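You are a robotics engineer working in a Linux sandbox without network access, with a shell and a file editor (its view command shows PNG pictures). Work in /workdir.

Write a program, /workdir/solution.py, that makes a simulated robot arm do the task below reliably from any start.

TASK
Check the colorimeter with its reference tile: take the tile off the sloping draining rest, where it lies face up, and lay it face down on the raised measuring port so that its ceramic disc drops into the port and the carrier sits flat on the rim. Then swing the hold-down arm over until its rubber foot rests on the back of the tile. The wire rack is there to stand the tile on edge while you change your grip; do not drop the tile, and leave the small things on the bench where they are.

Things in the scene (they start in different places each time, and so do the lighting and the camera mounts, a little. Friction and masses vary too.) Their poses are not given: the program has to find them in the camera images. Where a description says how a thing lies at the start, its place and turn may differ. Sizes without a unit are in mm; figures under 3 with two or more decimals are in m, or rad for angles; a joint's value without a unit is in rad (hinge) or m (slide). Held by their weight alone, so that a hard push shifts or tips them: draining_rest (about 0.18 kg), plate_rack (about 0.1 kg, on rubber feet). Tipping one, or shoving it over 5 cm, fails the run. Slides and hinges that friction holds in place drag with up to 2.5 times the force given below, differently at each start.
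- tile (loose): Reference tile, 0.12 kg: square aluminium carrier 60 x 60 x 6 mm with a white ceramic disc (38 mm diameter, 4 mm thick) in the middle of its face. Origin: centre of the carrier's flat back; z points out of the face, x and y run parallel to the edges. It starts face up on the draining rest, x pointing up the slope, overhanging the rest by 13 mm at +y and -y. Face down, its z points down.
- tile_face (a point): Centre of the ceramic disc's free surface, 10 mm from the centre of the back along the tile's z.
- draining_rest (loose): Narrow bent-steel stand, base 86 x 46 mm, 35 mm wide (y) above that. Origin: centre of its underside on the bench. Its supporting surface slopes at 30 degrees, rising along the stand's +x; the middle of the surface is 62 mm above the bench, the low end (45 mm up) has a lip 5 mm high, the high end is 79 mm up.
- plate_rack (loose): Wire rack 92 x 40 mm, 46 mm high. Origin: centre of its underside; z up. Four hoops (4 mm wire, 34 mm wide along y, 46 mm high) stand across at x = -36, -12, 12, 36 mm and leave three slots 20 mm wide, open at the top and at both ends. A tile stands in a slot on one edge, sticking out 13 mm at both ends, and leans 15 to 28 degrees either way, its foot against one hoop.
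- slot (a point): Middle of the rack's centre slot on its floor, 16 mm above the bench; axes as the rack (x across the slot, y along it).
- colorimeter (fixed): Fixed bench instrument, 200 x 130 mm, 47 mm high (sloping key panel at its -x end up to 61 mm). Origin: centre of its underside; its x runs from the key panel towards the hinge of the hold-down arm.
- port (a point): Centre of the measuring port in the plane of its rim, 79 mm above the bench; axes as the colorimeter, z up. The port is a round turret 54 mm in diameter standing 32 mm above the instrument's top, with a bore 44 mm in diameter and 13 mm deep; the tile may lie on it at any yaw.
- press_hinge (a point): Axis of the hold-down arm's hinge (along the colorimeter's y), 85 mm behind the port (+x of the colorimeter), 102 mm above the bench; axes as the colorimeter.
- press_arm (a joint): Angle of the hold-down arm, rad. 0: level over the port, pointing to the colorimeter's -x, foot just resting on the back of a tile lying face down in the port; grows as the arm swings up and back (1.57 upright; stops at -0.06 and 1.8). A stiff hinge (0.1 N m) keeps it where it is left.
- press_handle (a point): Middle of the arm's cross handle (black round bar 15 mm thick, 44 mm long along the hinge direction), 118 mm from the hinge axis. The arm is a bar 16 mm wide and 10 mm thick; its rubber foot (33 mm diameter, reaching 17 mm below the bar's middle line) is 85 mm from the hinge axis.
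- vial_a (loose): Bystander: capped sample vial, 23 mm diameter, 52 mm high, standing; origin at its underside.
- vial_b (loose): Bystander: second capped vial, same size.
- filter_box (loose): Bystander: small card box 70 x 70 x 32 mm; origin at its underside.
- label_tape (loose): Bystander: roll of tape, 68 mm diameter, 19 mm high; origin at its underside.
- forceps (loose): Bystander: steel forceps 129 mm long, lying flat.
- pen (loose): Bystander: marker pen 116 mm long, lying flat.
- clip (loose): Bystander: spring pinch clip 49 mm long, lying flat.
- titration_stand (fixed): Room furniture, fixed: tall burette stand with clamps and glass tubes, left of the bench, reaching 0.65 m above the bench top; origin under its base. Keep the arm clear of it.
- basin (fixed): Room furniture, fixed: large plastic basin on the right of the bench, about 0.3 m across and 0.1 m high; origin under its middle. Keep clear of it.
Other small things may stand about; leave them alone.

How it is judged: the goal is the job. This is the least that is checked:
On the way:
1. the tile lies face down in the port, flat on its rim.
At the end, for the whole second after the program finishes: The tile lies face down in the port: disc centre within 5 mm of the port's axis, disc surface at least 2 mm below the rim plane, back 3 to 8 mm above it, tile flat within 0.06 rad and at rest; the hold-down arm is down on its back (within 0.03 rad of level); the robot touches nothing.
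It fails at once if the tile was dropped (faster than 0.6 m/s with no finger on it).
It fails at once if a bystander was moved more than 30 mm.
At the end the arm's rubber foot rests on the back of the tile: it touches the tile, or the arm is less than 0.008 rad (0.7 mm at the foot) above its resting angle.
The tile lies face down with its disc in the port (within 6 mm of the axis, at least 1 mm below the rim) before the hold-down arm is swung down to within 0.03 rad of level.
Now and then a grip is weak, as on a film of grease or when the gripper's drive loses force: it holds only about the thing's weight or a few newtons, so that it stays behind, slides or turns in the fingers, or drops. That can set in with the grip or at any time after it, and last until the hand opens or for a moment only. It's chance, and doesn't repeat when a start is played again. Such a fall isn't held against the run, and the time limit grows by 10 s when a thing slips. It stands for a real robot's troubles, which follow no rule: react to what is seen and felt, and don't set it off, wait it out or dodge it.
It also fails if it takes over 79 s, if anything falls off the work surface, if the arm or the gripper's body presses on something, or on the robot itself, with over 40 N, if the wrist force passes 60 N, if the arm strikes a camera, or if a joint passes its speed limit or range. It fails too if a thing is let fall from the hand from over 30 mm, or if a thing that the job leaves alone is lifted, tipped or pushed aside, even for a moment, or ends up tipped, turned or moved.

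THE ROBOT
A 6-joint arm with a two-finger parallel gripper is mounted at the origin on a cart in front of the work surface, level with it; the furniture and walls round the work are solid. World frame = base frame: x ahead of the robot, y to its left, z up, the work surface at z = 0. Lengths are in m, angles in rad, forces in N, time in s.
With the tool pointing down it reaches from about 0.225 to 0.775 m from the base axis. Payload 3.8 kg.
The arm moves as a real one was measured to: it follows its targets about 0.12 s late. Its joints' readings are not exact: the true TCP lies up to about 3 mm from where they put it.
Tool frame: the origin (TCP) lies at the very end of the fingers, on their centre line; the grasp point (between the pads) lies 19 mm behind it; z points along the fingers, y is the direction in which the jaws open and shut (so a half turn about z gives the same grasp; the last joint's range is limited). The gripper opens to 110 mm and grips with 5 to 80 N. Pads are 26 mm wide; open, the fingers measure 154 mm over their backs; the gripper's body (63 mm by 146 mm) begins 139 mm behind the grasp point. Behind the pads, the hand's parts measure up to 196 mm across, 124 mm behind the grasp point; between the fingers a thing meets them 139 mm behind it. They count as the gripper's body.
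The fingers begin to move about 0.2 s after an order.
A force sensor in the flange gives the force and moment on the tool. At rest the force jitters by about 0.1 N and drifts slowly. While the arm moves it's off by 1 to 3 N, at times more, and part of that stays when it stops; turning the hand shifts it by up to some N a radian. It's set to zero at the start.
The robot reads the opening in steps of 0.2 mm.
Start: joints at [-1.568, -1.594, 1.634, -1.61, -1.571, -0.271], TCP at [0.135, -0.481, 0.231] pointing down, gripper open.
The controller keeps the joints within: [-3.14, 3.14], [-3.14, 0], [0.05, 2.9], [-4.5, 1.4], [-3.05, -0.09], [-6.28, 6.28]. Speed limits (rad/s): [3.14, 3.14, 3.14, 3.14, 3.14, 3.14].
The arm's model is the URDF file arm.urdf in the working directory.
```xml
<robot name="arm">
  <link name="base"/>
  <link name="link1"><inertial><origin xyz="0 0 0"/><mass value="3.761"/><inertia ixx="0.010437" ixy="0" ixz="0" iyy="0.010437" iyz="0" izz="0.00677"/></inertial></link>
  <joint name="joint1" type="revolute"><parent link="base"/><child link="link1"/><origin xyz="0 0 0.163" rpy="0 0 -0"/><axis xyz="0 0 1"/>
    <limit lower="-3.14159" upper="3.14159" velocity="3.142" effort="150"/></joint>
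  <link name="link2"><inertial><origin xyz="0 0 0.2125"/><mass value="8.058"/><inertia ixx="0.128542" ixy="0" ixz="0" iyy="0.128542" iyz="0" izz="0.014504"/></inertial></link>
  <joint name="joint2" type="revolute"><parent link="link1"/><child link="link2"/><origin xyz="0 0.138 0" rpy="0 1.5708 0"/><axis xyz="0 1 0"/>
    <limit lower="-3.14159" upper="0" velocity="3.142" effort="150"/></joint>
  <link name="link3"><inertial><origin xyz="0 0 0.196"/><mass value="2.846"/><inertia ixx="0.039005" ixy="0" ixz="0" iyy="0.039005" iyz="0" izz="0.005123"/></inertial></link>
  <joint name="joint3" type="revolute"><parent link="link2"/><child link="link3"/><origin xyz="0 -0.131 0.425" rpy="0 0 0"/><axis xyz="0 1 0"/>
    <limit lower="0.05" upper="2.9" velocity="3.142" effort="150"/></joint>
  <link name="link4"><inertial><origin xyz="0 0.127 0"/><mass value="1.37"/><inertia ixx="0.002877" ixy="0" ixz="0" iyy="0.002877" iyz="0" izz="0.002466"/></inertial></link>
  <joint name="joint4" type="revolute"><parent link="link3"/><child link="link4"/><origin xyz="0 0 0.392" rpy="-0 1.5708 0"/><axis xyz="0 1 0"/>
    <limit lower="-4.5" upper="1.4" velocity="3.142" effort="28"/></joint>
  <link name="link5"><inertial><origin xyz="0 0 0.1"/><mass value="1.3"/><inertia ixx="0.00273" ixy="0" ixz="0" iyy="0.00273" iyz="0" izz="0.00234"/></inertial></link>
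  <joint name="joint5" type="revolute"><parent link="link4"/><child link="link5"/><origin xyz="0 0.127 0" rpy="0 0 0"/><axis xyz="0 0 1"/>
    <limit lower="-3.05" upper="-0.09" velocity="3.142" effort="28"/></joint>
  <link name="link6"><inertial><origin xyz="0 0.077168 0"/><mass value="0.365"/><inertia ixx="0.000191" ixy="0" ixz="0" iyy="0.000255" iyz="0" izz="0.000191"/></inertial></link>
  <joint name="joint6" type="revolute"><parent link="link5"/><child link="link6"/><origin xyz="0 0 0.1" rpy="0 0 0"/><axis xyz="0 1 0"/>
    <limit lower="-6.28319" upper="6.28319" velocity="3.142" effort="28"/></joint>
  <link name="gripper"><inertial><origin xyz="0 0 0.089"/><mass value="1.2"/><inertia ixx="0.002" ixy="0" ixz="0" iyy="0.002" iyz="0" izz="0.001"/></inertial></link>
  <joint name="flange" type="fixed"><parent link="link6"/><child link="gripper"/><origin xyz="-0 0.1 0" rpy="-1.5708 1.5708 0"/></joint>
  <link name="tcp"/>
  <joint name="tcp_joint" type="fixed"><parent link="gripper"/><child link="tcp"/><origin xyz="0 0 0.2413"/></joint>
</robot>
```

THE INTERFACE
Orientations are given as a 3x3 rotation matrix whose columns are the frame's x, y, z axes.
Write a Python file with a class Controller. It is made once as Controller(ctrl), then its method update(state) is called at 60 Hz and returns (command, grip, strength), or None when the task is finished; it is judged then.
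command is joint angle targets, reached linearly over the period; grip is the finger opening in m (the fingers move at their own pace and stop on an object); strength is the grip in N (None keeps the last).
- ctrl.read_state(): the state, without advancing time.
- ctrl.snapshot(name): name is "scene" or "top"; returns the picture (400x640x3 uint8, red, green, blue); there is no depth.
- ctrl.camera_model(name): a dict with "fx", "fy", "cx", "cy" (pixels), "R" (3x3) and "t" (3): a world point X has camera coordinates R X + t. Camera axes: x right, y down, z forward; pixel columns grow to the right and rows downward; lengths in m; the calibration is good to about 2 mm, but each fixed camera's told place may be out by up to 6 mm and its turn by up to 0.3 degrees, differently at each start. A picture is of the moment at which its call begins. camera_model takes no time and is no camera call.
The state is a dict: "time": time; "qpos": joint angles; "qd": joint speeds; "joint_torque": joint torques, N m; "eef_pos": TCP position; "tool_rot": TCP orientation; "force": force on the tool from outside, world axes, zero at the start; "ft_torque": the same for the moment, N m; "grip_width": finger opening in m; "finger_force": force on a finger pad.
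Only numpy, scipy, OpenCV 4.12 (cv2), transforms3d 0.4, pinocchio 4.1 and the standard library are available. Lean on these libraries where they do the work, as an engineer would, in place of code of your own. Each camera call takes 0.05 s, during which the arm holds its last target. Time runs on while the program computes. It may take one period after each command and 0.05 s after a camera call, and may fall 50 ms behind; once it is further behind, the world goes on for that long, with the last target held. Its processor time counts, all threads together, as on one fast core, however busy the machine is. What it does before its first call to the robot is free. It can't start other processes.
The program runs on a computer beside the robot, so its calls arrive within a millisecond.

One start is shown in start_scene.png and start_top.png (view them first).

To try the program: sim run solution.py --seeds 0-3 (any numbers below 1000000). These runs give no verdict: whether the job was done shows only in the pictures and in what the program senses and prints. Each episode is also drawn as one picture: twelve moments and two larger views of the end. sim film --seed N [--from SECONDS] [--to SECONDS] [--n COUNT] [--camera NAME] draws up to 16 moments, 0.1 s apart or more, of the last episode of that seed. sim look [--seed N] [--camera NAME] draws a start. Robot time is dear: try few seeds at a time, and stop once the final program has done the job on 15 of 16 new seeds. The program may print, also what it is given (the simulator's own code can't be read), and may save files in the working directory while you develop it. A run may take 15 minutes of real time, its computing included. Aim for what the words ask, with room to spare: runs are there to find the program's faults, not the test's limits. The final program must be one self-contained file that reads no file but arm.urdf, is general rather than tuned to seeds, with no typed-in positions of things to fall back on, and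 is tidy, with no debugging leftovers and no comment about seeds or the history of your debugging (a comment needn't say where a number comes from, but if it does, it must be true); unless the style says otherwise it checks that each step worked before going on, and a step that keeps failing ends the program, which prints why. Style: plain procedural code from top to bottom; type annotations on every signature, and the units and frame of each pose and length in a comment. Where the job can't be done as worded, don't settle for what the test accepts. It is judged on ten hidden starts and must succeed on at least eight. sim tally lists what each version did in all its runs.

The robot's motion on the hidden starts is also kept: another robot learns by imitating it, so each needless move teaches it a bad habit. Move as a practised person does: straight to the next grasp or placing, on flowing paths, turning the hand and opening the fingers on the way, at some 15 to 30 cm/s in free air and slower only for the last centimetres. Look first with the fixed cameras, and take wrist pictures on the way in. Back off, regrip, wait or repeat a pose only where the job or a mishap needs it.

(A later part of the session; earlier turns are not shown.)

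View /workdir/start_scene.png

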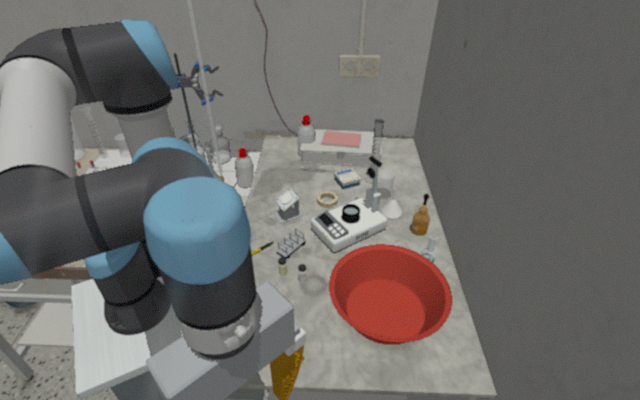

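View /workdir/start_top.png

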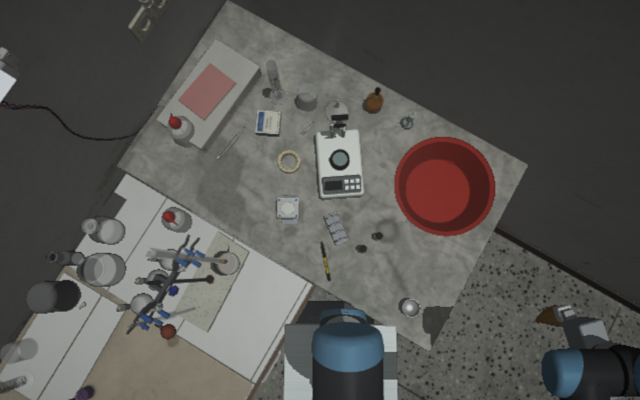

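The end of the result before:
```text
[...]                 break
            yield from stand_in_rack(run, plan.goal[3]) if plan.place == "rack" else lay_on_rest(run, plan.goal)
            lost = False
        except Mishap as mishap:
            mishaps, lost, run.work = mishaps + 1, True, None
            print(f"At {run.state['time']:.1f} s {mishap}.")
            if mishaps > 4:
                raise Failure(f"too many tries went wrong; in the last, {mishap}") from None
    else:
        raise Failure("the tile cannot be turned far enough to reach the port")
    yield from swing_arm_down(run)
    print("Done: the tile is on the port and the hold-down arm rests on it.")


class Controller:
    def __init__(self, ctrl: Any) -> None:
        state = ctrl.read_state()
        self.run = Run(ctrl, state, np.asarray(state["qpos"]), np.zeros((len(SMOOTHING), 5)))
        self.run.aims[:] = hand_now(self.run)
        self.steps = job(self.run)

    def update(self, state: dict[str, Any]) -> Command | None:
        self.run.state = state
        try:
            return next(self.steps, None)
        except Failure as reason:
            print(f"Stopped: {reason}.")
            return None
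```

```bash
cd /workdir && sim run solution.py --seeds 300-307 2>&1 | tee f1.txt
```

```text
seed 300: ran (21.13 s, 1.13 s of it while the program computed)
  peaks (forces smoothed over 0.04 s; joint_speed as a share of its limit): {'wrist_N': 8.71, 'joint_speed': 0.62}
  printed:
    Done: the tile is on the port and the hold-down arm rests on it.
seed 301: ran (20.56 s, 1.16 s of it while the program computed)
  peaks (forces smoothed over 0.04 s; joint_speed as a share of its limit): {'wrist_N': 9.46, 'joint_speed': 0.62}
  printed:
    Done: the tile is on the port and the hold-down arm rests on it.
seed 302: ran (20.42 s, 1.12 s of it while the program computed)
  peaks (forces smoothed over 0.04 s; joint_speed as a share of its limit): {'wrist_N': 9.8, 'joint_speed': 0.58}
  printed:
    Done: the tile is on the port and the hold-down arm rests on it.
seed 303: ran (21.24 s, 1.24 s of it while the program computed)
  peaks (forces smoothed over 0.04 s; joint_speed as a share of its limit): {'wrist_N': 7.82, 'joint_speed': 0.61}
  printed:
    Done: the tile is on the port and the hold-down arm rests on it.
seed 304: ran (20.83 s, 1.15 s of it while the program computed)
  peaks (forces smoothed over 0.04 s; joint_speed as a share of its limit): {'wrist_N': 9.83, 'joint_speed': 0.62}
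  printed:
    Done: the tile is on the port and the hold-down arm rests on it.
seed 305: ran (21.62 s, 1.07 s of it while the program computed)
  peaks (forces smoothed over 0.04 s; joint_speed as a share of its limit): {'wrist_N': 9.83, 'joint_speed': 0.63}
  printed:
    Done: the tile is on the port and the hold-down arm rests on it.
seed 306: ran (21.98 s, 1.3 s of it while the program computed)
  peaks (forces smoothed over 0.04 s; joint_speed as a share of its limit): {'wrist_N': 8.73, 'joint_speed': 0.63}
  printed:
    Done: the tile is on the port and the hold-down arm rests on it.
seed 307: ran (20.88 s, 1.15 s of it while the program computed)
  peaks (forces smoothed over 0.04 s; joint_speed as a share of its limit): {'wrist_N': 8.94, 'joint_speed': 0.63}
  printed:
    Done: the tile is on the port and the hold-down arm rests on it.
seed 300 drawn, picture: /workdir/pics/film_95_300.png
seed 301 drawn, picture: /workdir/pics/film_95_301.png
seed 302 drawn, picture: /workdir/pics/film_95_302.png
seed 303 drawn, picture: /workdir/pics/film_95_303.png
seed 304 drawn, picture: /workdir/pics/film_95_304.png
seed 305 drawn, picture: /workdir/pics/film_95_305.png
seed 306 drawn, picture: /workdir/pics/film_95_306.png
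seed 307 drawn, picture: /workdir/pics/film_95_307.png
8 run
```

View /workdir/pics/film_95_300.png

```bash
cd /workdir && sim tally | tail -6
```

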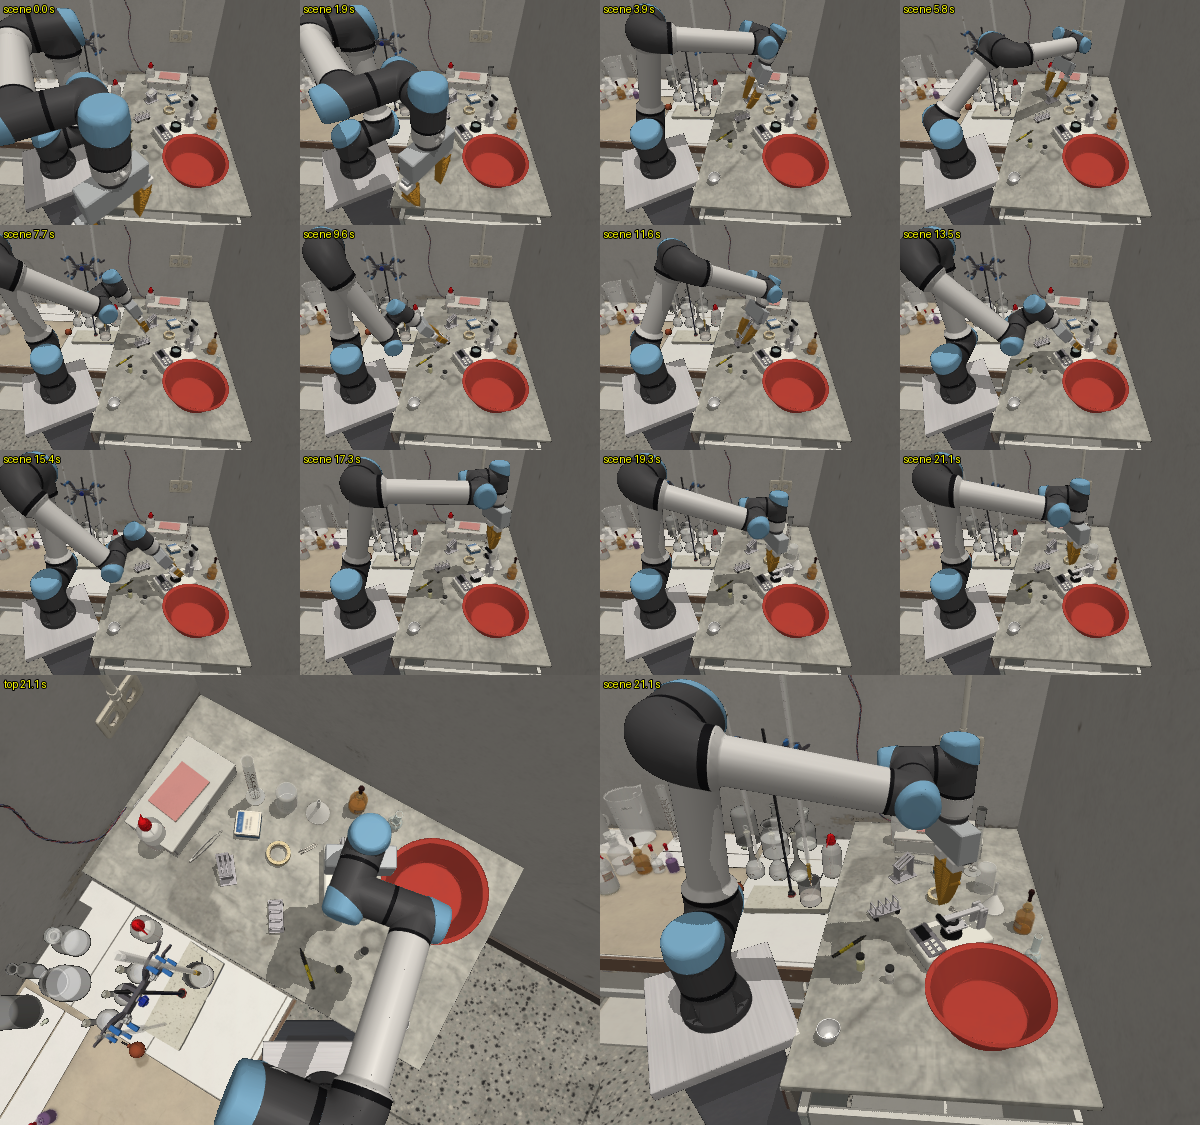

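```text
version 8, dev.py: 12 runs, on seeds 20-31; peak wrist force 15 N, highest fall 37 mm, largest shift of a thing to be left alone 340 mm
version 9, probe2.py: 36 runs, on seeds 100-135; peak wrist force 0 N, highest fall 0 mm, largest shift of a thing to be left alone 0 mm
version 10, dev.py: 5 runs, on seeds 2,20,23,29,31; peak wrist force 10 N, highest fall 0 mm, largest shift of a thing to be left alone 0 mm
version 11, dev.py: 2 runs, on seeds 200-201; peak wrist force 9 N, highest fall 1 mm, largest shift of a thing to be left alone 0 mm
version 12, dev.py: 2 runs, on seeds 202-203; peak wrist force 10 N, highest fall 7 mm, largest shift of a thing to be left alone 14 mm
version 13, solution.py as it stands: 8 runs, on seeds 300-307; peak wrist force 10 N, highest fall 0 mm, largest shift of a thing to be left alone 0 mm
```

```bash
cd /workdir && sim run solution.py --seeds 308-315 2>&1 | tee f2.txt | grep -v -e drawn -e printed; sim tally | tail -1; cat > ends.py <<'E'
import cv2,glob,numpy as np
ims=[]
for s in range(300,316):
    im=cv2.imread(sorted(glob.glob(f'pics/film_*_{s}.png'))[-1]); c=cv2.resize(im[865:975,895:1025],None,fx=3.4,fy=3.4,interpolation=cv2.INTER_CUBIC); cv2.putText(c,str(s),(5,25),0,.8,(0,255,255),2); ims.append(c)
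cv2.imwrite('v.png',np.vstack([np.hstack(ims[i:i+4]) for i in range(0,16,4)]))
E
python ends.py
```

View /workdir/v.png

```text
seed 308: ran (20.24 s, 1.09 s of it while the program computed)
  peaks (forces smoothed over 0.04 s; joint_speed as a share of its limit): {'wrist_N': 9.31, 'joint_speed': 0.61}
    Done: the tile is on the port and the hold-down arm rests on it.
seed 309: ran (20.32 s, 1.14 s of it while the program computed)
  peaks (forces smoothed over 0.04 s; joint_speed as a share of its limit): {'wrist_N': 8.6, 'joint_speed': 0.62}
    Done: the tile is on the port and the hold-down arm rests on it.
seed 310: ran (21.45 s, 1.18 s of it while the program computed)
  peaks (forces smoothed over 0.04 s; joint_speed as a share of its limit): {'wrist_N': 10.15, 'joint_speed': 0.63}
    Done: the tile is on the port and the hold-down arm rests on it.
seed 311: ran (23.08 s, 1.25 s of it while the program computed)
  peaks (forces smoothed over 0.04 s; joint_speed as a share of its limit): {'wrist_N': 9.51, 'joint_speed': 0.53}
    Done: the tile is on the port and the hold-down arm rests on it.
seed 312: ran (20.59 s, 1.36 s of it while the program computed)
  peaks (forces smoothed over 0.04 s; joint_speed as a share of its limit): {'wrist_N': 8.21, 'joint_speed': 0.62}
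    Done: the tile is on the port and the hold-down arm rests on it.
seed 313: ran (20.92 s, 1.26 s of it while the program computed)
  peaks (forces smoothed over 0.04 s; joint_speed as a share of its limit): {'wrist_N': 8.91, 'joint_speed': 0.61}
    Done: the tile is on the port and the hold-down arm rests on it.
seed 314: ran (23.81 s, 2.73 s of it while the program computed)
  peaks (forces smoothed over 0.04 s; joint_speed as a share of its limit): {'wrist_N': 7.69, 'joint_speed': 0.6}
    Done: the tile is on the port and the hold-down arm rests on it.
seed 315: ran (8.2 s, 1.53 s of it while the program computed)
  peaks (forces smoothed over 0.04 s; joint_speed as a share of its limit): {'wrist_N': 2.17, 'joint_speed': 0.31}
    Stopped: there is no clear path for the arm.
8 run
version 13, solution.py as it stands: 16 runs, on seeds 300-315; peak wrist force 10 N, highest fall 0 mm, largest shift of a thing to be left alone 0 mm
```

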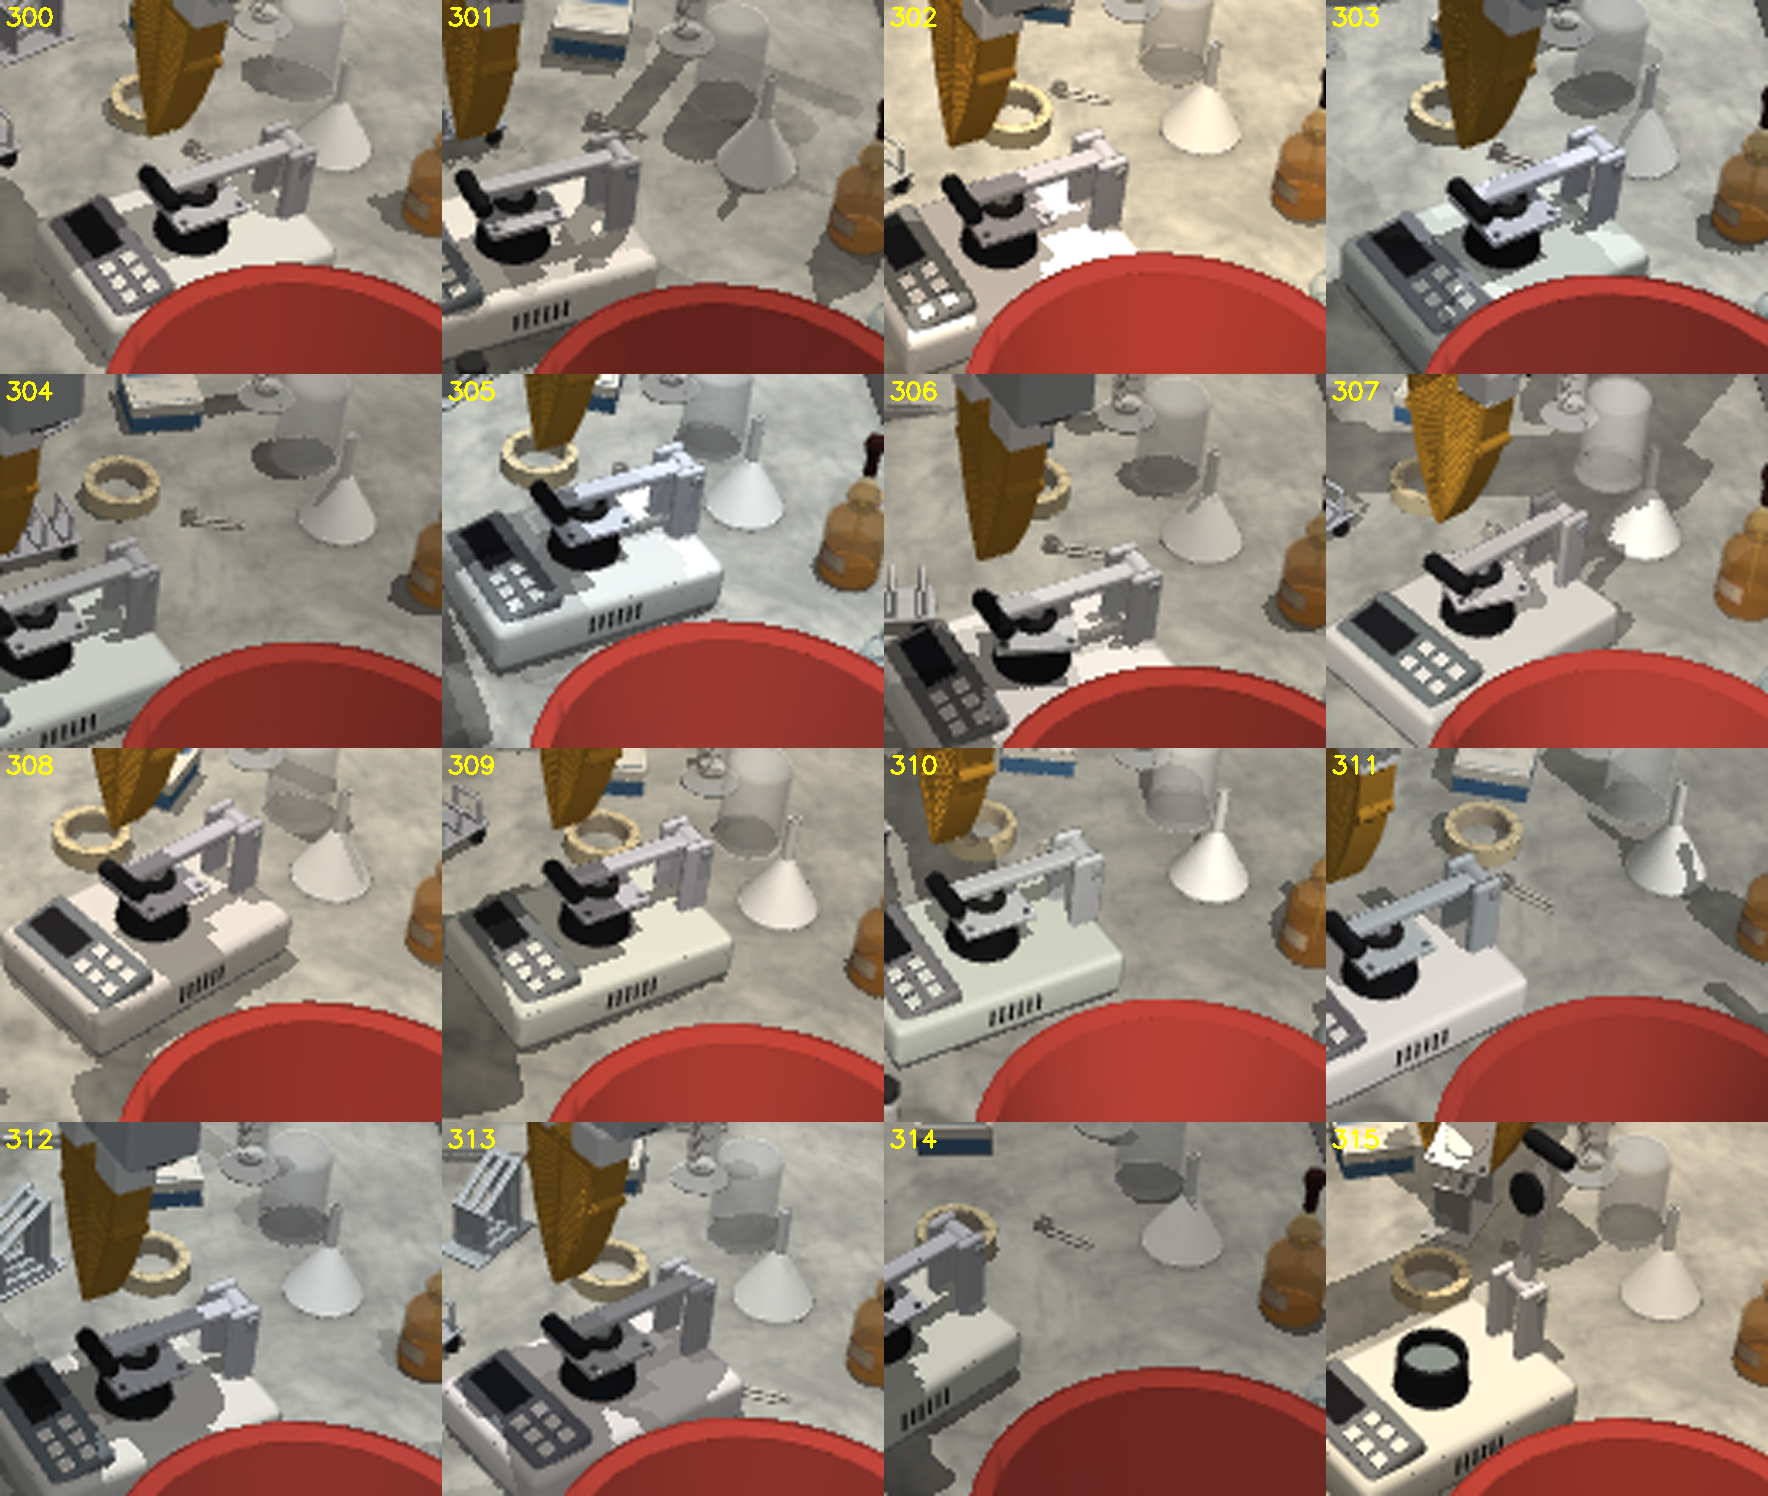

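```bash
cd /workdir && python -c "
import cv2,glob,numpy as np
a,b=[cv2.imread(sorted(glob.glob(f'pics/film_*_{s}.png'))[-1]) for s in(314,315)]
cv2.imwrite('v.png',np.vstack([cv2.resize(a[860:990,800:1040],(1200,650),interpolation=cv2.INTER_CUBIC),b[675:]]))"; sim look --seed 315 --camera top
```

View /workdir/v.png

```text
picture: /workdir/pics/look_4.png
```

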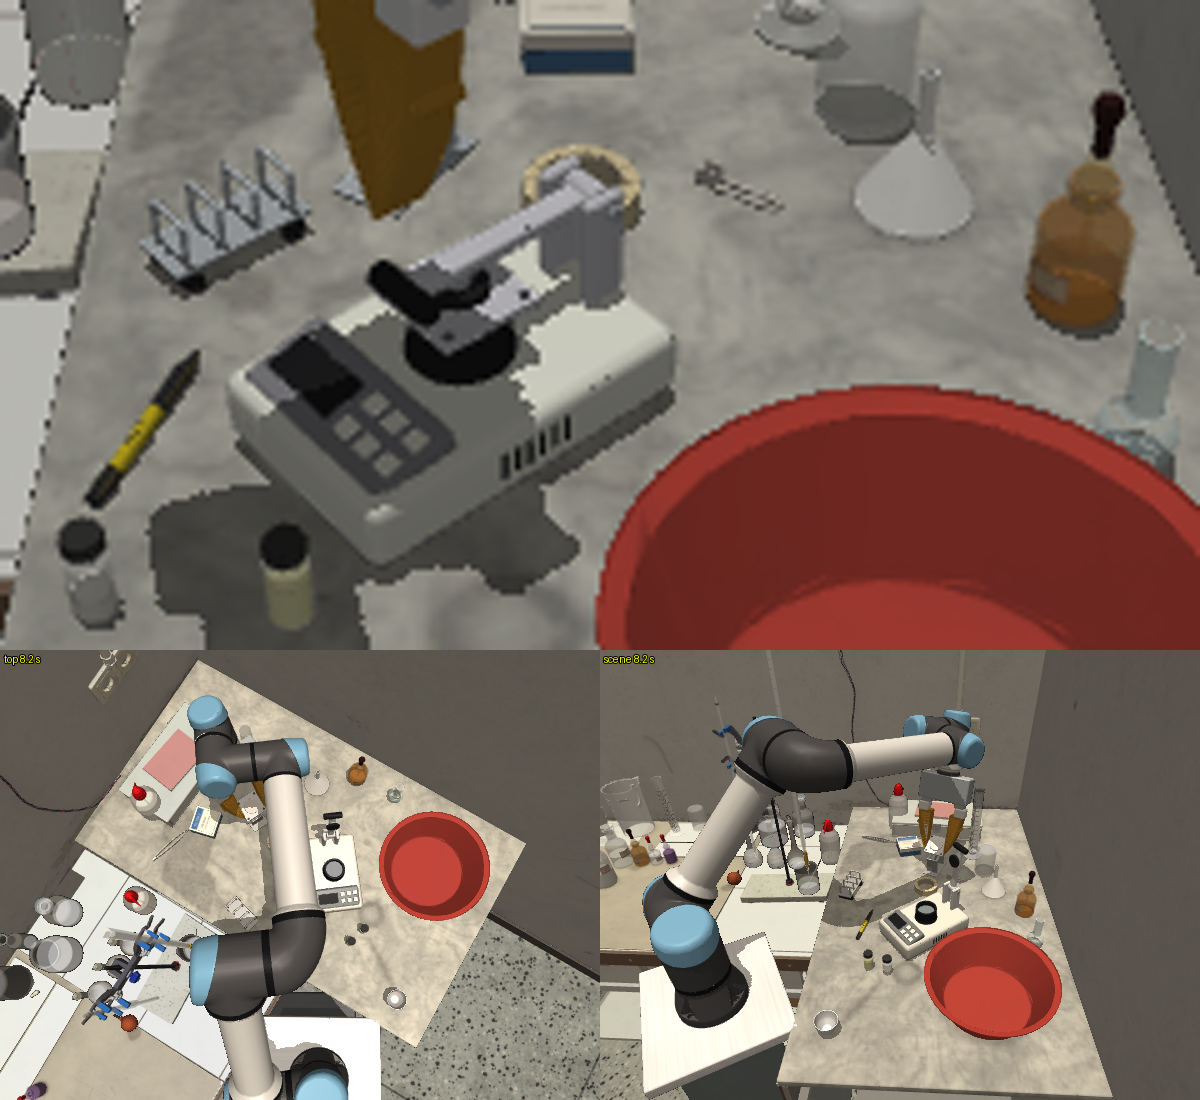

